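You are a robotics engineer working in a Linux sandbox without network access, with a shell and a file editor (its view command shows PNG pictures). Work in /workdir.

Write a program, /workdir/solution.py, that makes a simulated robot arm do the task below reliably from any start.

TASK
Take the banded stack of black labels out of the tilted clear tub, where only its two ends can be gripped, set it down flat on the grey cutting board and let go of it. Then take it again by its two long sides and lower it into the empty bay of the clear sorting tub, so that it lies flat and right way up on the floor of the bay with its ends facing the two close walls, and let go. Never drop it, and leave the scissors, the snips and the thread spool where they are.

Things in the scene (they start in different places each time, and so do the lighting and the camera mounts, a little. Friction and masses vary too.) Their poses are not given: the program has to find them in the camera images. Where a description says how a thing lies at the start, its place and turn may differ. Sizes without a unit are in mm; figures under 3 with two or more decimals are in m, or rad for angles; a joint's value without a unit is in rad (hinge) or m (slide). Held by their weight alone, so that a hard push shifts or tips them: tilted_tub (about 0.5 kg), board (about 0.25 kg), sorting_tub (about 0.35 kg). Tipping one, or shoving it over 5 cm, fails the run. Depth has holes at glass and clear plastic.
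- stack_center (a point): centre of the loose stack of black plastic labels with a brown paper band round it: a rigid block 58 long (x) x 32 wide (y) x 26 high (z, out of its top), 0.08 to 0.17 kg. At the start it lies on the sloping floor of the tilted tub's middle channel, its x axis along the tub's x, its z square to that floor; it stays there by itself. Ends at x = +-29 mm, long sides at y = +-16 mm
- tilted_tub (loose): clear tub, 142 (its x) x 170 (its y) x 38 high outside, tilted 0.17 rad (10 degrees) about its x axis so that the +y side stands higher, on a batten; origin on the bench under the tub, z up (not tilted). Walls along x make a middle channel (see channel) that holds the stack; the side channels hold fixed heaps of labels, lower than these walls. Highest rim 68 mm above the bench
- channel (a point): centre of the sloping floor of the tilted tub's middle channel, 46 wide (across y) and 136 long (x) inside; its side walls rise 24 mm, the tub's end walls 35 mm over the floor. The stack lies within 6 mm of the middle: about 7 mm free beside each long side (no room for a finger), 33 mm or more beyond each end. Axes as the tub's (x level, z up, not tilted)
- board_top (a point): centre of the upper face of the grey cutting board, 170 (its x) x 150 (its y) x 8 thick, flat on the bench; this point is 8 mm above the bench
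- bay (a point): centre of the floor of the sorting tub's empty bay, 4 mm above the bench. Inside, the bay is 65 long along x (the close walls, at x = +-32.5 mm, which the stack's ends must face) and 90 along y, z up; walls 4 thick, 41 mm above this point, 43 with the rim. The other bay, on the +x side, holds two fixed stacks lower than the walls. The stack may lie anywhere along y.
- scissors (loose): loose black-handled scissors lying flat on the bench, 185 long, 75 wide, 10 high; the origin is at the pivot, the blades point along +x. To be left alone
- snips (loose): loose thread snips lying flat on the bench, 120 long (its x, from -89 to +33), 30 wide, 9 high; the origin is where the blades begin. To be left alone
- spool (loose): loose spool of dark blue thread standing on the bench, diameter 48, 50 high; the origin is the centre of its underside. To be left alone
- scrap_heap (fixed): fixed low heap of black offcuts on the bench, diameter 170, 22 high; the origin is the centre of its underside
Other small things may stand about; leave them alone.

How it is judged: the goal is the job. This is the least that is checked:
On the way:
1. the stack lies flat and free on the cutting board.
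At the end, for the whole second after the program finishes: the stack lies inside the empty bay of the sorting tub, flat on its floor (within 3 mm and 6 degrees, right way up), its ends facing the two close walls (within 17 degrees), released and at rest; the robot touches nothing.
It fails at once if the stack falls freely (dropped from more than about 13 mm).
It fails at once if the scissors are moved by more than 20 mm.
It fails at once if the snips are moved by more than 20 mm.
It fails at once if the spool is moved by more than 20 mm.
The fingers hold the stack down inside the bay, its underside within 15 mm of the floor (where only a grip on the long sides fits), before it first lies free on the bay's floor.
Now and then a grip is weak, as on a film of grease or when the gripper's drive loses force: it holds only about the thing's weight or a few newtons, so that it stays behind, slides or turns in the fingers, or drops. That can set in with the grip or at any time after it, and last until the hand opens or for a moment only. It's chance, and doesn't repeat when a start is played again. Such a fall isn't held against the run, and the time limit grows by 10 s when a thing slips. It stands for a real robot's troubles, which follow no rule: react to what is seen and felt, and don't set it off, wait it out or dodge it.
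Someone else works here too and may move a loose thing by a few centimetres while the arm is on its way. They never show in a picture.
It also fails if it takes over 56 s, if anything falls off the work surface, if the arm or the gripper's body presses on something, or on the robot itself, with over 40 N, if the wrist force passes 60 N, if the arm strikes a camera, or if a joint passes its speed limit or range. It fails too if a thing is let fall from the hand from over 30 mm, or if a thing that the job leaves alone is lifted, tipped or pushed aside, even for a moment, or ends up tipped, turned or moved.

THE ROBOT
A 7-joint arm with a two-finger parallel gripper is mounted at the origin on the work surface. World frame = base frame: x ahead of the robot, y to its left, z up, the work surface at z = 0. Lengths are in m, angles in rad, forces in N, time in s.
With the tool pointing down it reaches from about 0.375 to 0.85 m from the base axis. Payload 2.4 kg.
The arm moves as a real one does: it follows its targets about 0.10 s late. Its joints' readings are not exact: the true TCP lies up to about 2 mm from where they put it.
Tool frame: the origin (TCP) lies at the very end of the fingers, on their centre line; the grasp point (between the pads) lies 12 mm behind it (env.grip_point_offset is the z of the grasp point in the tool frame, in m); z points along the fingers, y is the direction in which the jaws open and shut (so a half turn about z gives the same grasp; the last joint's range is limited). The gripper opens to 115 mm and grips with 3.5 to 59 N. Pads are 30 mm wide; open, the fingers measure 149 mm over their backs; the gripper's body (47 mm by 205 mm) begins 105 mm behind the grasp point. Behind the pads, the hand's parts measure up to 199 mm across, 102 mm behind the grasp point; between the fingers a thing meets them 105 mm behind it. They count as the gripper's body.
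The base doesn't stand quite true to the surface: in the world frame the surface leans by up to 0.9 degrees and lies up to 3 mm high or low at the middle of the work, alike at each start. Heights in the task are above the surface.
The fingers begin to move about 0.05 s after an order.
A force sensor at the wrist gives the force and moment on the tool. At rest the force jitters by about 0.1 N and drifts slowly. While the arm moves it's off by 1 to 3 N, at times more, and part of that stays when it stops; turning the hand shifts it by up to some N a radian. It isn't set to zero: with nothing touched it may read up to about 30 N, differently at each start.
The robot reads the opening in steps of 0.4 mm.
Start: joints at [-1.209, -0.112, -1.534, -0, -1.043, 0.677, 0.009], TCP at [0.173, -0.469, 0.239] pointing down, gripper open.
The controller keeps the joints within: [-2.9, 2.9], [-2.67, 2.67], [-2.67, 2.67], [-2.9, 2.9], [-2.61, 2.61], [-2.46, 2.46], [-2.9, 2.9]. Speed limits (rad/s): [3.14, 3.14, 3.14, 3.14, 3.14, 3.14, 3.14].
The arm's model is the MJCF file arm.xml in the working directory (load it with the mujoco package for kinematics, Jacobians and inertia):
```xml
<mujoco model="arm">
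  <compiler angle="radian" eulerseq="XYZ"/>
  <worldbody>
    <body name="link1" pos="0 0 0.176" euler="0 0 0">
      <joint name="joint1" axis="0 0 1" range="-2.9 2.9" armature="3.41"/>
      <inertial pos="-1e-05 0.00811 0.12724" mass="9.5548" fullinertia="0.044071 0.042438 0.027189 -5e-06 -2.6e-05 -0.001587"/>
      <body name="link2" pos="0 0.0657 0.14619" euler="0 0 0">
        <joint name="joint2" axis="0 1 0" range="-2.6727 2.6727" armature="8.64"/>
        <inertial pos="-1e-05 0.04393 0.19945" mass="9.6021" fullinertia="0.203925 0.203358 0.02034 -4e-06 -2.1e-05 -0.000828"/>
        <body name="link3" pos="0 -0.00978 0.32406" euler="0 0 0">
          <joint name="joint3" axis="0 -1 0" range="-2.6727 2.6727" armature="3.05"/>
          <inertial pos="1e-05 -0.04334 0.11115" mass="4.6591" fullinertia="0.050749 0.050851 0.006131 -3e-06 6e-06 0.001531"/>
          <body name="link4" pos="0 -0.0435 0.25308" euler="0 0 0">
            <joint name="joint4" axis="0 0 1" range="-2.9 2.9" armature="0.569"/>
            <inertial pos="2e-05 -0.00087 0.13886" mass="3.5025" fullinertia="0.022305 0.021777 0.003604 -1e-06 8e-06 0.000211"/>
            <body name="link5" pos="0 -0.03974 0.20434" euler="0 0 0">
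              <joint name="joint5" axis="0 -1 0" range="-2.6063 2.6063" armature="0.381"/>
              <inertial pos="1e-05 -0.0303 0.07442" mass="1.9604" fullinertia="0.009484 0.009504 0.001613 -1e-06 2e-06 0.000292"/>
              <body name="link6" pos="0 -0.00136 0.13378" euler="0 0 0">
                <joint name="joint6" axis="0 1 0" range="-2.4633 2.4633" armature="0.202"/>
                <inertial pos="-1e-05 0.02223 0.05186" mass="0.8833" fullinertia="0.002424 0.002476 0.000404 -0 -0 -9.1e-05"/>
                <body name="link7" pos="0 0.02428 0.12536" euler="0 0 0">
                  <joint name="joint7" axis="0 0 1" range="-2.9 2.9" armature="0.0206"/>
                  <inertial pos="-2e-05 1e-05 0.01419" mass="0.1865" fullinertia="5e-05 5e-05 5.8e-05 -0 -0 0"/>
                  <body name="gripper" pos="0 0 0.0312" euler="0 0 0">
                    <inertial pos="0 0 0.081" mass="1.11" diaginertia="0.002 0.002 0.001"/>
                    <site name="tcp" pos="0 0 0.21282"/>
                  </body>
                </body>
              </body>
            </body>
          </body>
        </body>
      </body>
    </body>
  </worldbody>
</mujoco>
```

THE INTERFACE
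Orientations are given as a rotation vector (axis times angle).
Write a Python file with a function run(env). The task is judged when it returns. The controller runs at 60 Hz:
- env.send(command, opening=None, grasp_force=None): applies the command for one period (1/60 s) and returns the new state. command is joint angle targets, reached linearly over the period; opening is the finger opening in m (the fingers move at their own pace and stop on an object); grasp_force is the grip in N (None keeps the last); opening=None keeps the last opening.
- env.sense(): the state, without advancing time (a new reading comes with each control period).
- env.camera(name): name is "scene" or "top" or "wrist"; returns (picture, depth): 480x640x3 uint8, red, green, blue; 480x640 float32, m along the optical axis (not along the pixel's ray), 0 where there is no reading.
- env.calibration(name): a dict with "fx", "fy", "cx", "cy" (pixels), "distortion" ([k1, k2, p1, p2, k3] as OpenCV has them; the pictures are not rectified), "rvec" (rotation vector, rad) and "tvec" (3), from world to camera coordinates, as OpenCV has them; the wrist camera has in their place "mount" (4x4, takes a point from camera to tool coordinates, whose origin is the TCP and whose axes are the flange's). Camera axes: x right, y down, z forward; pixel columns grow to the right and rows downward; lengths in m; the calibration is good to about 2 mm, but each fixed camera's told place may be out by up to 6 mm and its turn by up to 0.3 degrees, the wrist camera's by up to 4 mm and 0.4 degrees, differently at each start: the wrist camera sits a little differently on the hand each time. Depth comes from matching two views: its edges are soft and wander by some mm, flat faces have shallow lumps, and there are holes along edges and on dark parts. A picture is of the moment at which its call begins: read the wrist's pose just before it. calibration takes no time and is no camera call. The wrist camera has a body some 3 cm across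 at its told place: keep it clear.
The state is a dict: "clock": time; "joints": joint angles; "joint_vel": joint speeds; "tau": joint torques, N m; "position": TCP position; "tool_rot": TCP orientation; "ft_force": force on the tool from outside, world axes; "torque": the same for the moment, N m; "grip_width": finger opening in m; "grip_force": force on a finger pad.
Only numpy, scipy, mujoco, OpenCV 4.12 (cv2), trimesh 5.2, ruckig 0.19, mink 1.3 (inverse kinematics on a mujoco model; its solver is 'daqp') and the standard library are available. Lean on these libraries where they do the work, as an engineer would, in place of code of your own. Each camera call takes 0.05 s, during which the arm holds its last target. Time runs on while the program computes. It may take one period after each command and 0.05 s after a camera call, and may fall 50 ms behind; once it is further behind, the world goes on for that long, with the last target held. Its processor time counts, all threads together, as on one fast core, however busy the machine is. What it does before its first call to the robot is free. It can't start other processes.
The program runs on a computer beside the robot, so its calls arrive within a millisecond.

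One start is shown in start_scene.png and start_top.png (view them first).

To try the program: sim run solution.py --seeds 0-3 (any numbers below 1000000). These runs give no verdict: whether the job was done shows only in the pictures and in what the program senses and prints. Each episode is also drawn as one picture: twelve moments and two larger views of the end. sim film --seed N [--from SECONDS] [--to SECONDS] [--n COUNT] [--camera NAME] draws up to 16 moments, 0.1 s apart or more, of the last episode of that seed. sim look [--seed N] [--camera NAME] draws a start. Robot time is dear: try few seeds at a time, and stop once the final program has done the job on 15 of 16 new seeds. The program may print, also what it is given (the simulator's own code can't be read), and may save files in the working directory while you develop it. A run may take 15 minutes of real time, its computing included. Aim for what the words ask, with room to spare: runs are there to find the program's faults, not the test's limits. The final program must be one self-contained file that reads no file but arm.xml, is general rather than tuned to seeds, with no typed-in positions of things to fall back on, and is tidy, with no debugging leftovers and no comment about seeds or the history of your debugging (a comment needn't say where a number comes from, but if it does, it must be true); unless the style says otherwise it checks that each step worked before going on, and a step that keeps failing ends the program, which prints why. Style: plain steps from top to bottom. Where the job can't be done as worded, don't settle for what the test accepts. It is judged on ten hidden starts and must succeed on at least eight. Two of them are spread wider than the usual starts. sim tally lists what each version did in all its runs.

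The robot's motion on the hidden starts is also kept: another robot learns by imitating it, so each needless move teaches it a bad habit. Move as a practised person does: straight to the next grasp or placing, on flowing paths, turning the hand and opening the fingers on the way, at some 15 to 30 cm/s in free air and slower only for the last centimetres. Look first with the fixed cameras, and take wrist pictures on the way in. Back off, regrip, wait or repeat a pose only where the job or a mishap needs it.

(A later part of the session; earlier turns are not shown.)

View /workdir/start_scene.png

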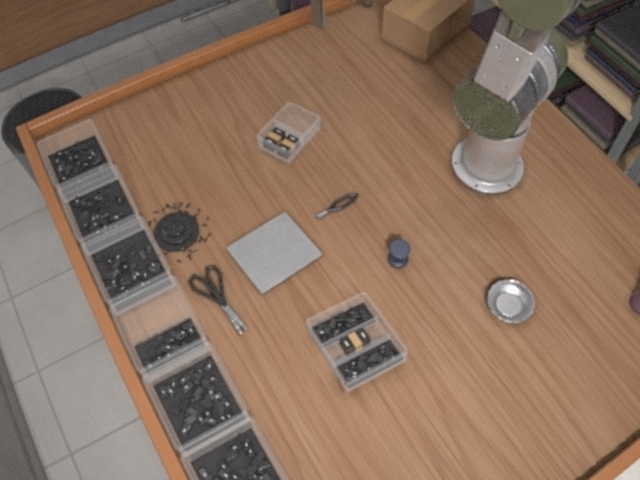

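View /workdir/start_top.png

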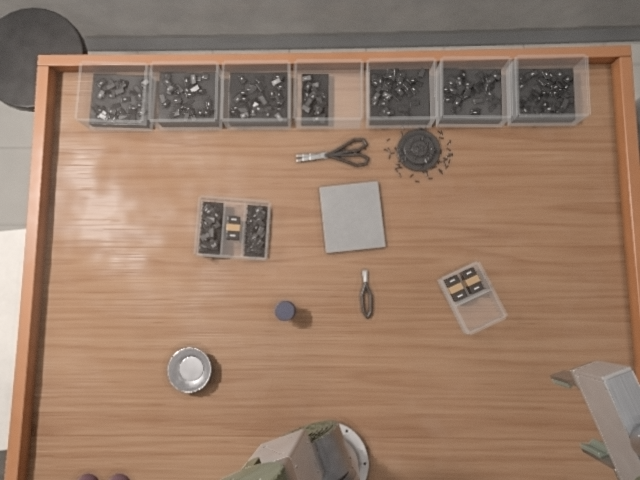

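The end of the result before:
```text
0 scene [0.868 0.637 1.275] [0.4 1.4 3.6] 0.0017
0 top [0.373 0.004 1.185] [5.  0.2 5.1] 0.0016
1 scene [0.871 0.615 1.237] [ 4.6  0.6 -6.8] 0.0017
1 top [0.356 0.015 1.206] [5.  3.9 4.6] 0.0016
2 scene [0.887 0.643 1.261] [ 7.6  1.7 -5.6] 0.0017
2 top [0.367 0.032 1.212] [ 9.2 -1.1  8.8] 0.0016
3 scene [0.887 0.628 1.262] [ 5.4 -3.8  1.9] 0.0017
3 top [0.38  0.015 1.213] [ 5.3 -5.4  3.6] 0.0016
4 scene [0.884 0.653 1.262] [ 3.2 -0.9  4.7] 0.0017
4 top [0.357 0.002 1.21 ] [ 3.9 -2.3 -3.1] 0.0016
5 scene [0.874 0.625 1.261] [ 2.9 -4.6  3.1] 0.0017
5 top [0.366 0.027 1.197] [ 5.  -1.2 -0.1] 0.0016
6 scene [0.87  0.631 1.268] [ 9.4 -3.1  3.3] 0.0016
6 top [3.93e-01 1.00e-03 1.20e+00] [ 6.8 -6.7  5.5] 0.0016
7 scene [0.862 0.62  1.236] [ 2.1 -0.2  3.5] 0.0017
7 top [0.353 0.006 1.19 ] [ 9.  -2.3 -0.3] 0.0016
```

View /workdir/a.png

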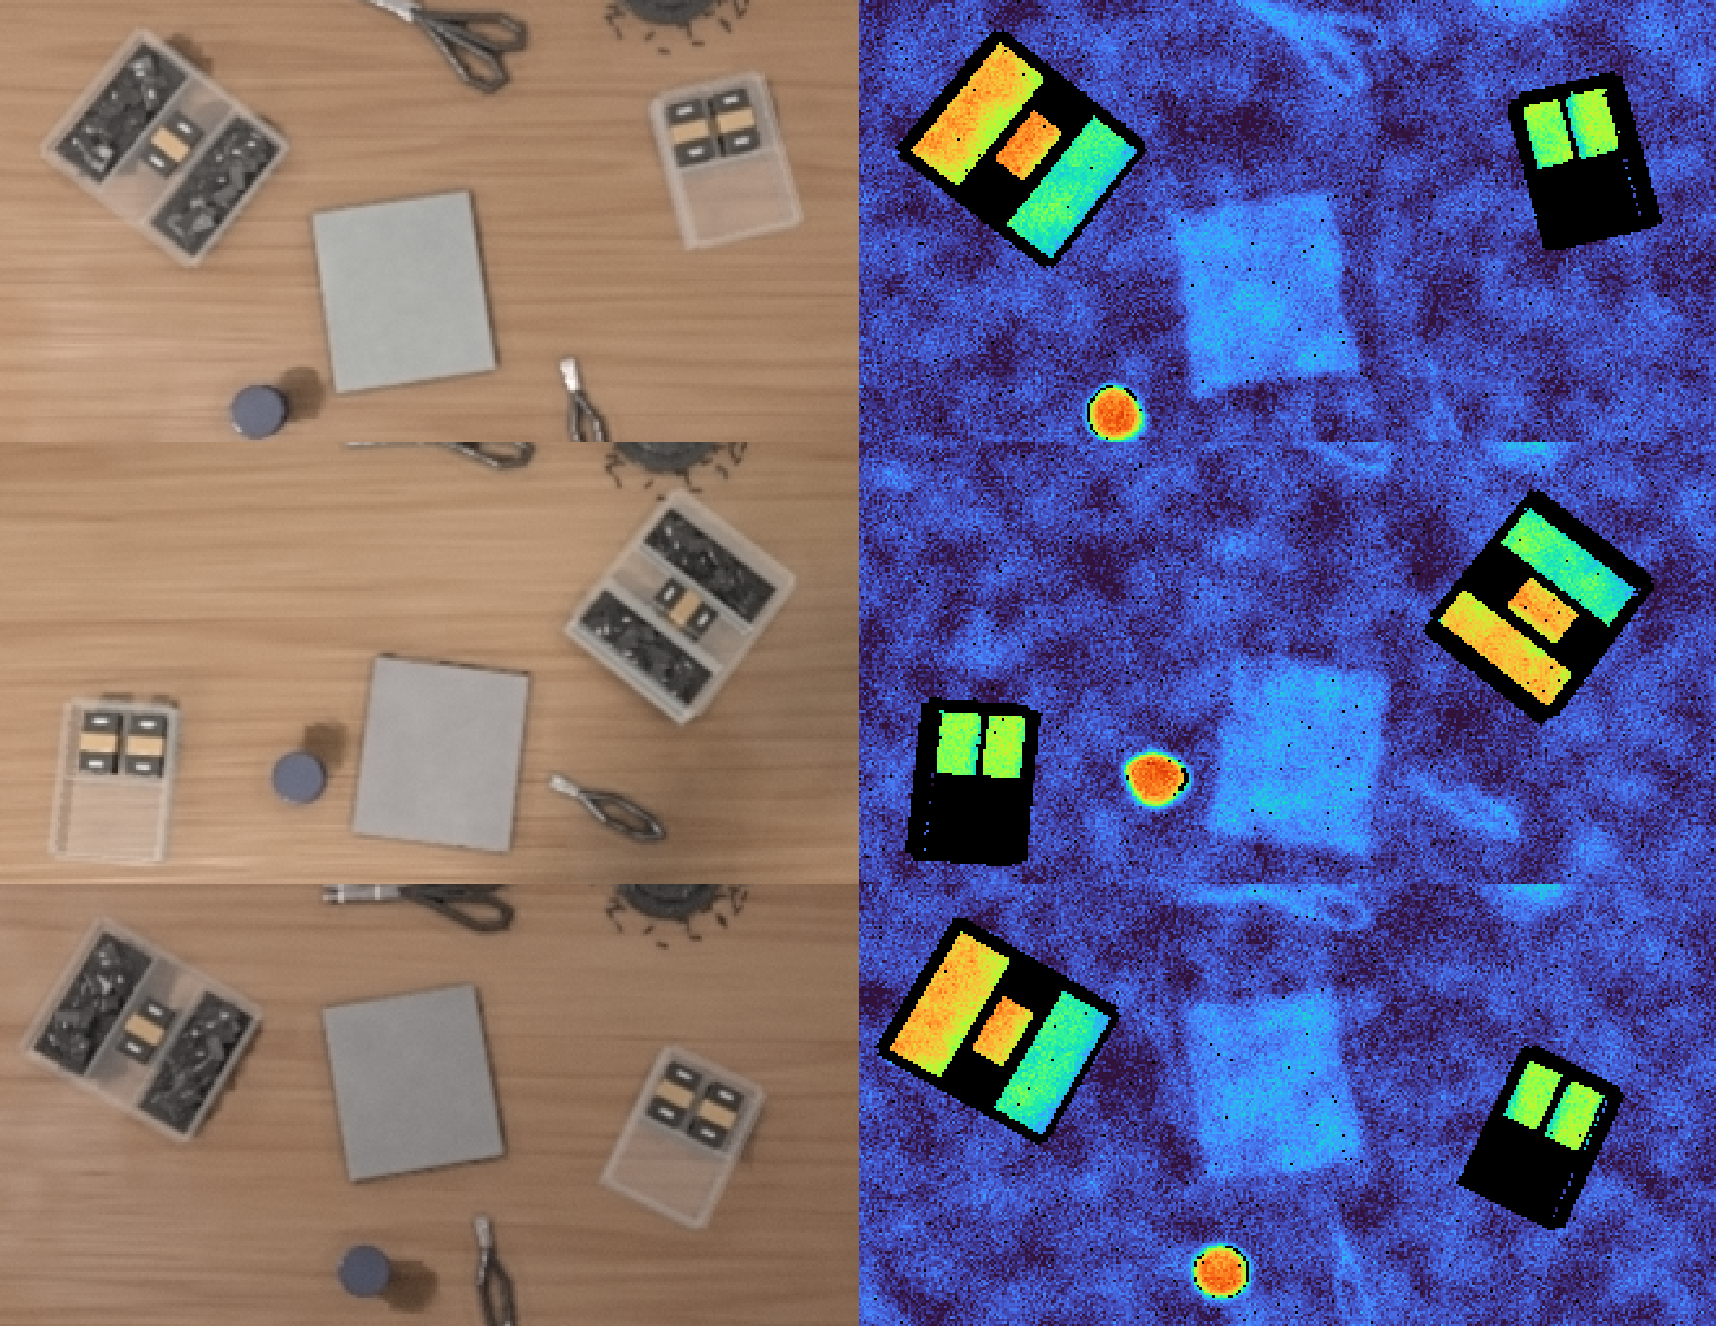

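```bash
cd /workdir; cat > explore.py <<'E'
import numpy as np, cv2, mujoco, mink, pickle, time
from ruckig import Ruckig, InputParameter, OutputParameter, Result, Synchronization
from scipy.spatial.transform import Rotation as Rot
DT=1/60
def rot(p): return (Rot.from_rotvec([p[4],p[5],0])*Rot.from_euler('z',p[3])*Rot.from_euler('x',np.pi)).as_matrix()
def run(env):
    m=mujoco.MjModel.from_xml_path('arm.xml'); cfg=mink.Configuration(m)
    s=env.sense(); cfg.update(s['joints'])
    task=mink.FrameTask('tcp','site',1.,.3); post=mink.PostureTask(m,2e-3); post.set_target(s['joints'])
    R=Rot.from_rotvec(s['tool_rot']).as_matrix()
    inp=InputParameter(6); out=OutputParameter(6); otg=Ruckig(6,DT)
    inp.current_position=[*s['position'],np.arctan2(R[1,0],R[0,0]),0,0]
    inp.max_velocity=[.3,.3,.25,1.5,.6,.6]; inp.max_acceleration=[.9,.9,.9,4,2,2]; inp.max_jerk=[6,6,6,30,15,15]
    inp.synchronization=Synchronization.Phase
    log=[];shots=[]
    def go(p,op=None,wait=12):
        inp.target_position=list(p)
        while wait:
            r=otg.update(inp,out); out.pass_to_input(inp); q=np.array(out.new_position)
            t0=time.process_time()
            task.set_target(mink.SE3.from_rotation_and_translation(mink.SO3.from_matrix(rot(q)),q[:3]))
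            for _ in range(2): cfg.integrate_inplace(mink.solve_ik(cfg,[task,post],DT,'daqp',damping=1e-4),DT)
            s=env.send(cfg.q,op); log.append((q,cfg.q.copy(),s,time.process_time()-t0))
            if r==Result.Finished: wait-=1
    def shot(): s=env.sense(); shots.append((s,env.camera('wrist'),env.calibration('wrist')))
    top=(env.camera('top'),env.calibration('top')); (im,d),c=top
    K=np.array([[c['fx'],0,c['cx']],[0,c['fy'],c['cy']],[0,0,1]]); Rc=Rot.from_rotvec(c['rvec']).as_matrix(); C=-Rc.T@c['tvec']
    tubs={}
    for ct in cv2.findContours((d==0).astype('u1'),cv2.RETR_LIST,cv2.CHAIN_APPROX_NONE)[0]:
        if cv2.contourArea(ct)<2000: continue
        r=np.c_[cv2.undistortPoints(ct.astype('f4'),K,c['distortion'])[:,0],np.ones(len(ct))]@Rc
        P=C+r*((.045-C[2])/r[:,2:])
        (x,y),(w,h),a=cv2.minAreaRect(P[:,:2].astype('f4')); a=np.radians(a)
        if x>.8: continue
        if w<h: w,h,a=h,w,a+np.pi/2
        print(x,y,w,h,a)
        if abs(w-.17)<.015 and abs(h-.145)<.015: tubs['t']=(x,y,a%np.pi)
        if abs(w-.145)<.015 and abs(h-.1)<.015: tubs['s']=(x,y,(a+np.pi/2)%np.pi+np.pi/2)
    x,y,a=tubs['t']
    go([x,y,.2,a,0,0],.076);shot()
    go([x,y,.13,a,0,0]);shot()
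    go([x,y,.09,a,0,0]);shot()
    x,y,a=tubs['s']; x+=.0345*np.cos(a); y+=.0345*np.sin(a)
    go([x,y,.15,a,0,0],.032);shot()
    go([x,y,.10,a,0,0]);shot()
    go([x,y,.065,a,0,0]);shot()
    pickle.dump((top,log,shots),open('d/ex.pkl','wb'))
E
sim run explore.py --seeds 0 && python - <<'E'
import pickle,cv2,numpy as np
top,log,shots=pickle.load(open('d/ex.pkl','rb'))
for k,nm in ((0,'a'),(3,'b')):
  r=[]
  for s,(im,d),c in shots[k:k+3]:
    lo,hi=np.percentile(d[d>0],[25,99])
    cm=cv2.applyColorMap(np.clip((d-lo)/(hi-lo)*255,0,255).astype('u1'),cv2.COLORMAP_TURBO); cm[d==0]=0
    r.append(np.hstack([im[:,:,::-1],cm]))
  cv2.imwrite(nm+'.png',np.vstack(r))
np.set_printoptions(precision=3,suppress=True,linewidth=200)
for q,j,s,t in log[::10]: print(round(s['clock'],2),q[:4],(s['position']-q[:3])*1000,s['ft_force'],j,round(s['grip_width'],4),round(t*1000,1))
E
```

View /workdir/a.png

View /workdir/b.png

```text
seed 0: stopped at 0.05 s: the program stopped with an error, or used up its computing time (0.05 s)
  peaks (forces smoothed over 0.04 s; joint_speed as a share of its limit): {'wrist_N': 0.85, 'joint_speed': 0.01}
  printed:
    Traceback (most recent call last):
      File "/workdir/explore.py", line 39, in run
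        x,y,a=tubs['t']
              ~~~~^^^^^
    KeyError: 't'
    0.5689990520477295 -0.27038225531578064 0.14983800053596497 0.11258216202259064 0.22512757636497427
    0.5844948887825012 0.24688851833343506 0.18598726391792297 0.15319238603115082 0.8923178893145953
1 run
Traceback (most recent call last):
  File "<stdin>", line 2, in <module>
FileNotFoundError: [Errno 2] No such file or directory: 'd/ex.pkl'
```

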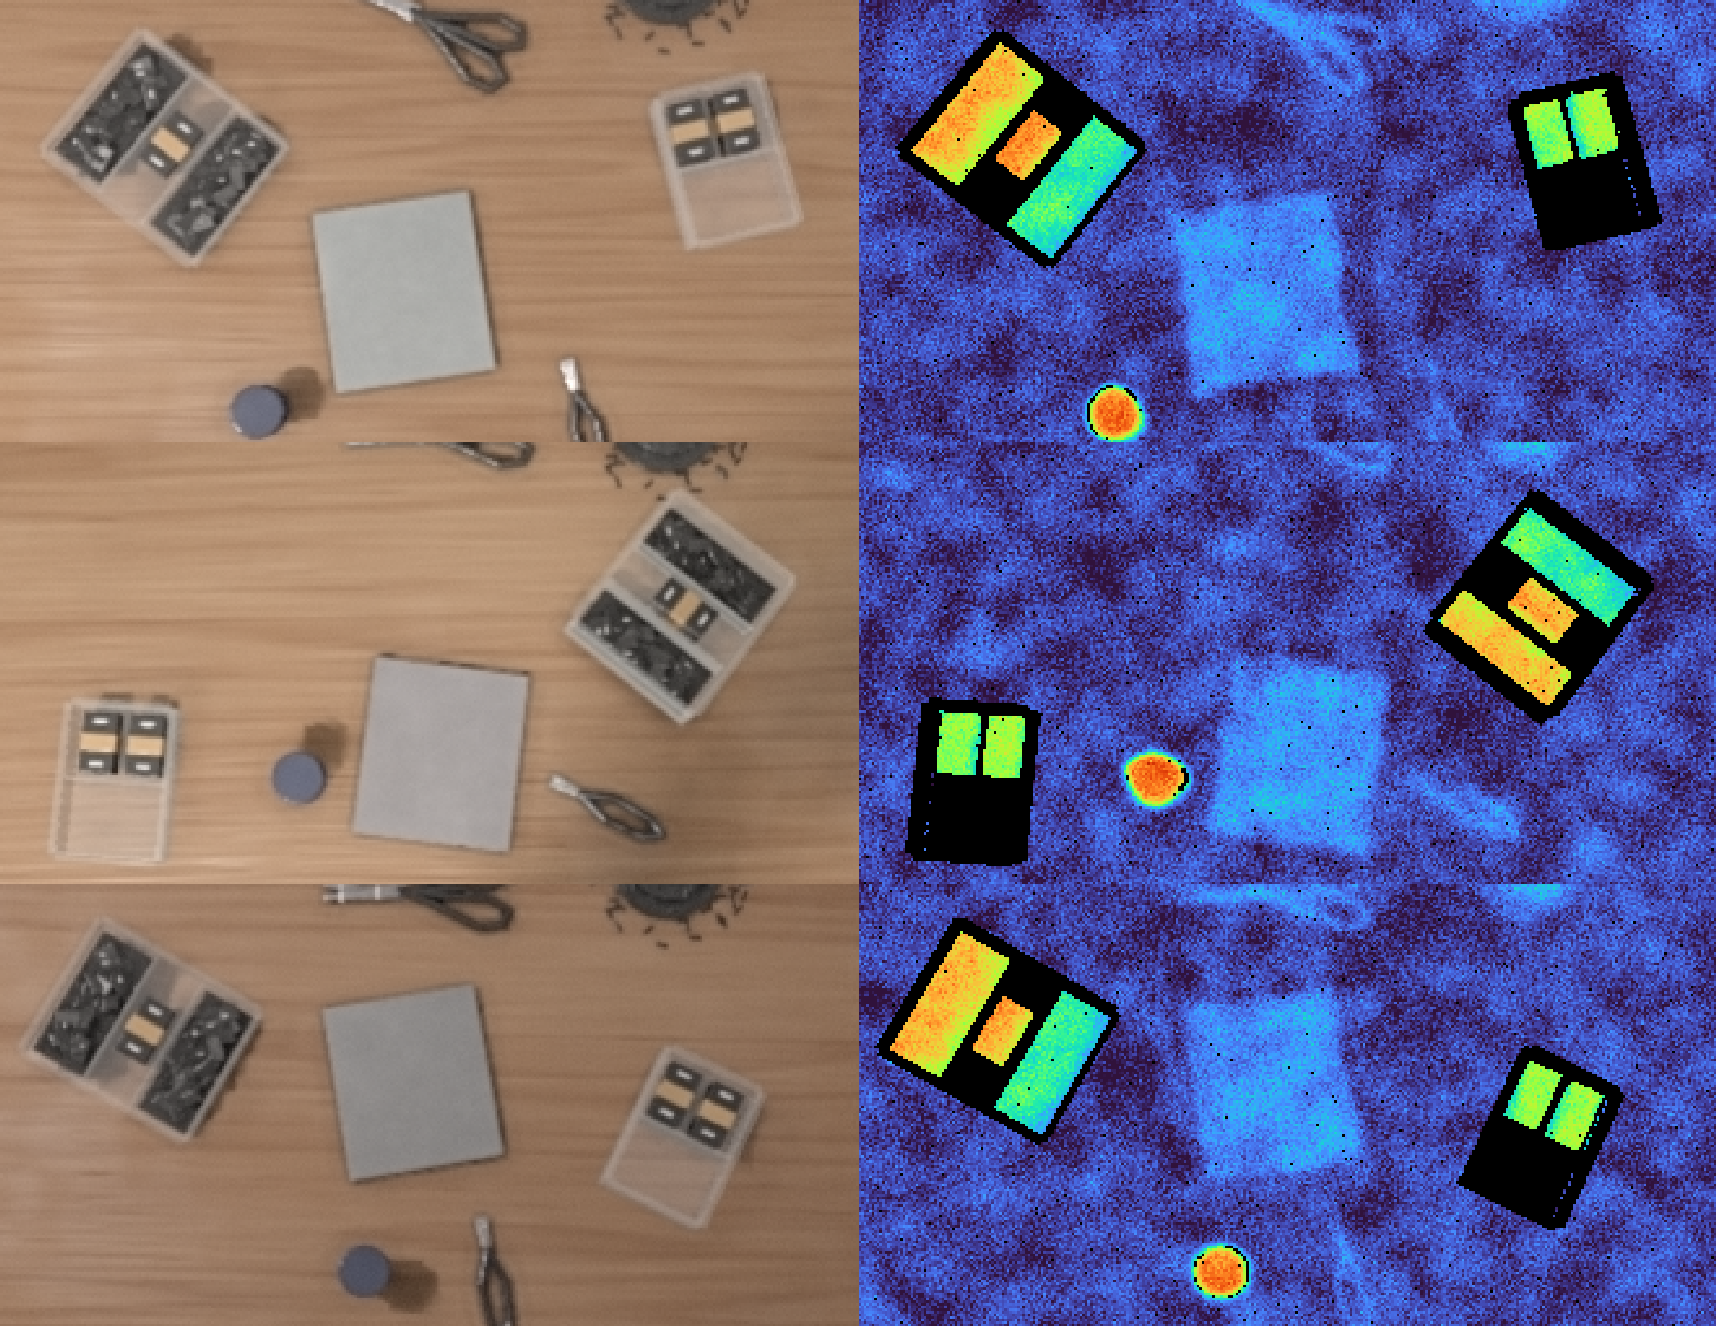

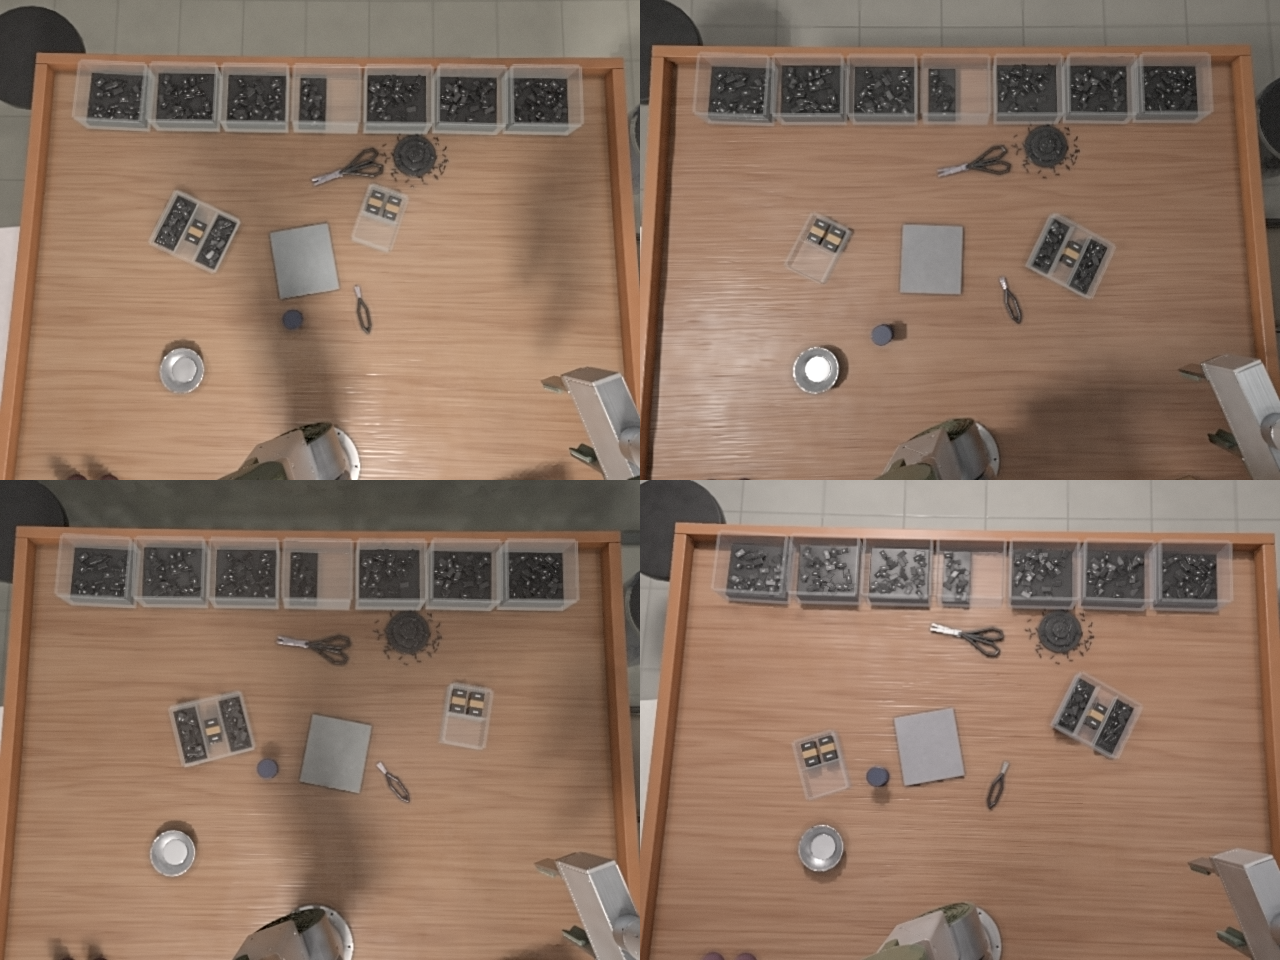

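```bash
cd /workdir; sed -i 's/abs(w-.17)<.015 and abs(h-.145)<.015/abs(w-.18)<.02 and abs(h-.15)<.02/; s/abs(w-.145)<.015 and abs(h-.1)<.015/abs(w-.15)<.015 and abs(h-.11)<.015/' explore.py
sim run explore.py --seeds 0 && python - <<'E'
import pickle,cv2,numpy as np
top,log,shots=pickle.load(open('d/ex.pkl','rb'))
for k,nm in ((0,'a'),(3,'b')):
  r=[]
  for s,(im,d),c in shots[k:k+3]:
    lo,hi=np.percentile(d[d>0],[25,99])
    cm=cv2.applyColorMap(np.clip((d-lo)/(hi-lo)*255,0,255).astype('u1'),cv2.COLORMAP_TURBO); cm[d==0]=0
    r.append(np.hstack([im[:,:,::-1],cm]))
  cv2.imwrite(nm+'.png',np.vstack(r))
np.set_printoptions(precision=3,suppress=True,linewidth=200)
for q,j,s,t in log[::10]: print(round(s['clock'],2),q[:4],(s['position']-q[:3])*1000,s['ft_force'],j,round(s['grip_width'],4),round(t*1000,1))
E
```

View /workdir/a.png

View /workdir/b.png

```text
seed 0: ran (10.42 s)
  peaks (forces smoothed over 0.04 s; joint_speed as a share of its limit): {'wrist_N': 3.27, 'joint_speed': 0.62}
  printed:
    0.5689990520477295 -0.27038225531578064 0.14983800053596497 0.11258216202259064 0.22512757636497427
    0.5844948887825012 0.24688851833343506 0.18598726391792297 0.15319238603115082 0.8923178893145953
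seed 0 drawn, picture: /workdir/pics/film_10_0.png
1 run
0.07 [ 0.171 -0.464  0.23   1.924] [-0.272  0.737 -1.008] [ 2.301  4.84  -8.642] [-1.209 -0.128 -1.564  0.    -1.046  0.66   0.009] 0.1152 4.3
0.23 [ 0.174 -0.458  0.23   1.915] [-5.581 -0.194 -6.897] [ 1.367  4.89  -9.732] [-1.198 -0.14  -1.575  0.    -1.051  0.656  0.029] 0.104 1.7
0.4 [ 0.191 -0.429  0.229  1.873] [-12.24  -18.461  -1.529] [ 1.234  3.054 -6.875] [-1.142 -0.196 -1.624  0.    -1.075  0.639  0.126] 0.0834 1.9
0.57 [ 0.219 -0.381  0.227  1.804] [-16.923 -26.433  -0.639] [ 2.736  4.615 -9.12 ] [-1.04  -0.28  -1.694  0.    -1.112  0.616  0.298] 0.0763 1.9
0.73 [ 0.248 -0.331  0.224  1.731] [-16.608 -26.797   0.598] [ 2.78   3.505 -7.879] [-0.918 -0.354 -1.752  0.    -1.146  0.597  0.493] 0.0759 1.8
0.9 [ 0.277 -0.281  0.222  1.659] [-16.405 -26.939   0.955] [ 3.682  3.284 -8.139] [-0.782 -0.408 -1.795  0.    -1.172  0.583  0.701] 0.0759 1.7
1.07 [ 0.306 -0.231  0.22   1.586] [-16.28  -27.153   1.152] [ 4.574  4.556 -7.834] [-0.635 -0.441 -1.821  0.    -1.187  0.574  0.92 ] 0.0759 2.6
1.23 [ 0.335 -0.181  0.218  1.514] [-16.172 -27.323   1.248] [ 5.353  3.514 -7.997] [-0.484 -0.448 -1.83   0.    -1.191  0.569  1.144] 0.0759 2.1
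1.4 [ 0.364 -0.131  0.216  1.441] [-17.652 -26.77    2.062] [ 5.557  4.191 -7.534] [-0.334 -0.43  -1.822  0.    -1.18   0.569  1.366] 0.0759 1.6
1.57 [ 0.393 -0.081  0.214  1.368] [-19.9   -26.496  -0.572] [ 5.523  2.537 -8.002] [-0.193 -0.387 -1.797  0.    -1.158  0.574  1.58 ] 0.0759 1.4
1.73 [ 0.423 -0.031  0.212  1.296] [-18.442 -27.32   -0.407] [ 7.587  2.572 -7.863] [-0.063 -0.324 -1.755  0.    -1.126  0.584  1.782] 0.0759 1.9
1.9 [0.452 0.019 0.21  1.223] [-18.69  -27.716  -0.628] [ 7.713  1.194 -7.815] [ 0.051 -0.242 -1.698  0.    -1.087  0.599  1.969] 0.0759 1.8
2.07 [0.481 0.069 0.208 1.151] [-18.859 -28.135  -0.906] [ 7.884  0.501 -8.248] [ 0.151 -0.147 -1.624  0.    -1.044  0.621  2.142] 0.0759 1.8
2.23 [0.51  0.119 0.205 1.078] [-18.984 -28.56   -1.278] [ 8.01   0.888 -7.596] [ 0.237 -0.042 -1.535  0.    -0.998  0.65   2.301] 0.0759 1.2
2.4 [0.539 0.169 0.203 1.006] [-19.069 -28.972  -1.746] [ 8.502 -0.231 -8.539] [ 0.311  0.073 -1.431  0.    -0.951  0.687  2.447] 0.0759 1.9
2.57 [0.566 0.216 0.201 0.938] [-17.291 -26.286  -2.549] [ 9.059 -0.533 -7.46 ] [ 0.371  0.187 -1.319  0.    -0.905  0.731  2.575] 0.0759 1.7
2.73 [0.582 0.242 0.2   0.899] [-10.161 -13.453  -5.098] [10.099  0.468 -8.964] [ 0.401  0.254 -1.25   0.    -0.878  0.76   2.643] 0.0759 1.8
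2.9 [0.584 0.247 0.2   0.892] [-4.067 -2.953 -5.487] [ 9.538 -0.744 -8.378] [ 0.406  0.266 -1.237  0.    -0.872  0.766  2.656] 0.0759 1.7
3.07 [0.584 0.247 0.2   0.892] [-0.745 -1.432 -1.039] [ 9.677 -1.045 -7.533] [ 0.406  0.266 -1.237  0.    -0.872  0.766  2.656] 0.0759 1.8
3.28 [0.584 0.247 0.198 0.892] [-0.105 -1.061  2.052] [ 9.183 -1.192 -7.603] [ 0.406  0.267 -1.241  0.    -0.871  0.763  2.656] 0.0759 2.0
3.45 [0.584 0.247 0.177 0.892] [ 2.946  0.571 19.572] [ 9.11  -1.132 -4.866] [ 0.406  0.274 -1.272  0.    -0.862  0.734  2.656] 0.0759 1.7
3.62 [0.584 0.247 0.146 0.892] [ 0.018 -0.329 16.8  ] [ 8.569 -1.577 -9.032] [ 0.406  0.288 -1.314  0.    -0.848  0.692  2.656] 0.0759 1.6
3.78 [0.584 0.247 0.131 0.892] [-1.899 -1.127  2.981] [ 9.095 -1.495 -8.751] [ 0.406  0.296 -1.334  0.    -0.84   0.671  2.656] 0.0759 2.1
3.95 [0.584 0.247 0.13  0.892] [-0.081 -0.404 -0.328] [ 8.963 -1.063 -7.774] [ 0.406  0.297 -1.334  0.    -0.841  0.669  2.656] 0.0759 1.4
4.17 [0.584 0.247 0.13  0.892] [ 0.359 -0.231 -0.163] [ 9.114 -1.278 -7.667] [ 0.406  0.297 -1.334  0.    -0.841  0.669  2.656] 0.0759 2.0
4.33 [0.584 0.247 0.12  0.892] [ 1.011 -0.002  8.47 ] [ 8.713 -1.315 -7.449] [ 0.406  0.303 -1.346  0.    -0.836  0.657  2.656] 0.0759 1.7
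4.5 [0.584 0.247 0.099 0.892] [ 1.516  0.247 13.166] [ 9.28  -1.241 -7.849] [ 0.406  0.318 -1.37   0.    -0.823  0.631  2.656] 0.0759 1.8
4.67 [0.584 0.247 0.09  0.892] [-2.207 -0.922  0.122] [ 8.91  -1.592 -9.447] [ 0.406  0.325 -1.379  0.    -0.818  0.619  2.656] 0.0759 1.8
4.83 [0.584 0.247 0.09  0.892] [ 0.116  0.01  -0.429] [ 9.428 -1.09  -7.266] [ 0.406  0.325 -1.379  0.    -0.818  0.619  2.656] 0.0759 2.4
5.05 [0.584 0.246 0.091 0.897] [ 0.993  1.003 -1.508] [ 9.24  -1.167 -7.285] [ 0.406  0.321 -1.382  0.    -0.82   0.618  2.65 ] 0.0733 1.7
5.22 [0.58  0.23  0.096 0.975] [ 1.706 15.193 -5.039] [ 9.115  0.076 -8.053] [ 0.384  0.291 -1.407  0.    -0.833  0.611  2.55 ] 0.0546 1.2
5.38 [0.576 0.189 0.1   1.162] [ 2.449 29.291 -3.641] [ 8.245  1.735 -7.934] [ 0.325  0.24  -1.454  0.    -0.852  0.595  2.304] 0.0352 1.6
5.55 [0.572 0.139 0.105 1.397] [ 3.05  31.378 -2.926] [ 7.256  2.341 -6.626] [ 0.246  0.189 -1.5    0.    -0.871  0.581  1.991] 0.0322 1.9
5.72 [0.568 0.089 0.11  1.633] [ 3.626 30.913 -2.414] [ 6.028  2.035 -7.023] [ 0.164  0.149 -1.533  0.    -0.887  0.572  1.672] 0.0322 1.8
5.88 [0.564 0.039 0.115 1.87 ] [ 4.042 30.68  -2.201] [ 3.849  3.299 -6.768] [ 0.077  0.119 -1.555  0.    -0.899  0.568  1.349] 0.0322 2.6
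6.05 [ 0.56  -0.011  0.12   2.106] [ 4.422 30.482 -2.075] [ 1.738  4.887 -7.648] [-0.011  0.102 -1.563  0.    -0.907  0.57   1.024] 0.0322 3.2
6.22 [ 0.556 -0.061  0.124  2.342] [ 5.9   30.209 -2.086] [-0.593  3.287 -7.082] [-0.101  0.096 -1.559  0.    -0.911  0.575  0.699] 0.0322 1.8
6.38 [ 0.553 -0.111  0.129  2.578] [ 2.986 30.361 -5.347] [-3.334  3.946 -9.035] [-0.19   0.103 -1.543  0.    -0.91   0.585  0.373] 0.0322 2.2
6.55 [ 0.549 -0.161  0.134  2.815] [ 4.084 30.15  -1.768] [-5.58   2.31  -7.977] [-0.277  0.123 -1.514  0.    -0.905  0.6    0.05 ] 0.0322 1.7
6.72 [ 0.545 -0.211  0.139  3.051] [ 2.973 30.511 -2.529] [-5.338  1.29  -7.127] [-0.361  0.154 -1.473  0.    -0.895  0.62  -0.271] 0.0322 1.9
6.88 [ 0.541 -0.254  0.143  3.255] [ 3.22  25.091 -2.751] [-6.545 -0.495 -6.52 ] [-0.432  0.189 -1.427  0.    -0.885  0.641 -0.546] 0.0322 1.7
7.05 [ 0.537 -0.276  0.148  3.355] [ 2.941 11.319 -3.586] [-7.944 -2.558 -7.509] [-0.467  0.202 -1.403  0.    -0.882  0.654 -0.68 ] 0.0322 1.6
7.22 [ 0.535 -0.278  0.15   3.367] [ 1.787  2.808 -1.122] [-8.253 -1.6   -7.527] [-0.472  0.2   -1.402 -0.    -0.883  0.656 -0.697] 0.0322 1.7
7.43 [ 0.535 -0.278  0.15   3.367] [1.172 1.952 0.048] [-7.958 -1.584 -7.943] [-0.472  0.2   -1.402 -0.    -0.883  0.656 -0.697] 0.0322 1.3
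7.6 [ 0.535 -0.278  0.144  3.367] [0.827 0.907 6.164] [-7.789 -1.448 -7.806] [-0.472  0.204 -1.41  -0.    -0.88   0.648 -0.697] 0.0322 1.8
7.77 [ 0.535 -0.278  0.121  3.367] [ 3.324 -1.079 17.978] [-7.479 -1.715 -6.329] [-0.472  0.218 -1.44  -0.    -0.866  0.619 -0.697] 0.0322 2.0
7.93 [ 0.535 -0.278  0.102  3.367] [-1.497  1.19   6.362] [-8.382 -0.545 -8.464] [-0.472  0.231 -1.461 -0.    -0.854  0.595 -0.697] 0.0322 1.6
8.1 [ 0.535 -0.278  0.1    3.367] [-1.142  0.943 -1.254] [-8.085 -1.272 -8.211] [-0.472  0.233 -1.463 -0.    -0.853  0.593 -0.697] 0.0322 2.1
8.32 [ 0.535 -0.278  0.1    3.367] [-0.159  0.423 -0.96 ] [-8.349 -1.566 -7.997] [-0.472  0.233 -1.463 -0.    -0.853  0.592 -0.697] 0.0322 2.0
8.48 [ 0.535 -0.278  0.094  3.367] [0.243 0.206 4.956] [-8.299 -1.563 -7.777] [-0.472  0.237 -1.47  -0.    -0.849  0.585 -0.697] 0.0322 2.0
8.65 [ 0.535 -0.278  0.075  3.367] [ 2.443 -1.328 13.479] [-7.664 -2.982 -7.461] [-0.472  0.253 -1.49  -0.    -0.836  0.563 -0.697] 0.0322 1.8
8.82 [ 0.535 -0.278  0.065  3.367] [-2.008  1.02   1.032] [-8.386 -1.247 -9.487] [-0.472  0.262 -1.499 -0.    -0.829  0.551 -0.697] 0.0322 1.9
8.98 [ 0.535 -0.278  0.065  3.367] [-0.12   0.005 -0.501] [-8.052 -1.985 -6.914] [-0.472  0.263 -1.499 -0.    -0.829  0.551 -0.697] 0.0322 1.8
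```

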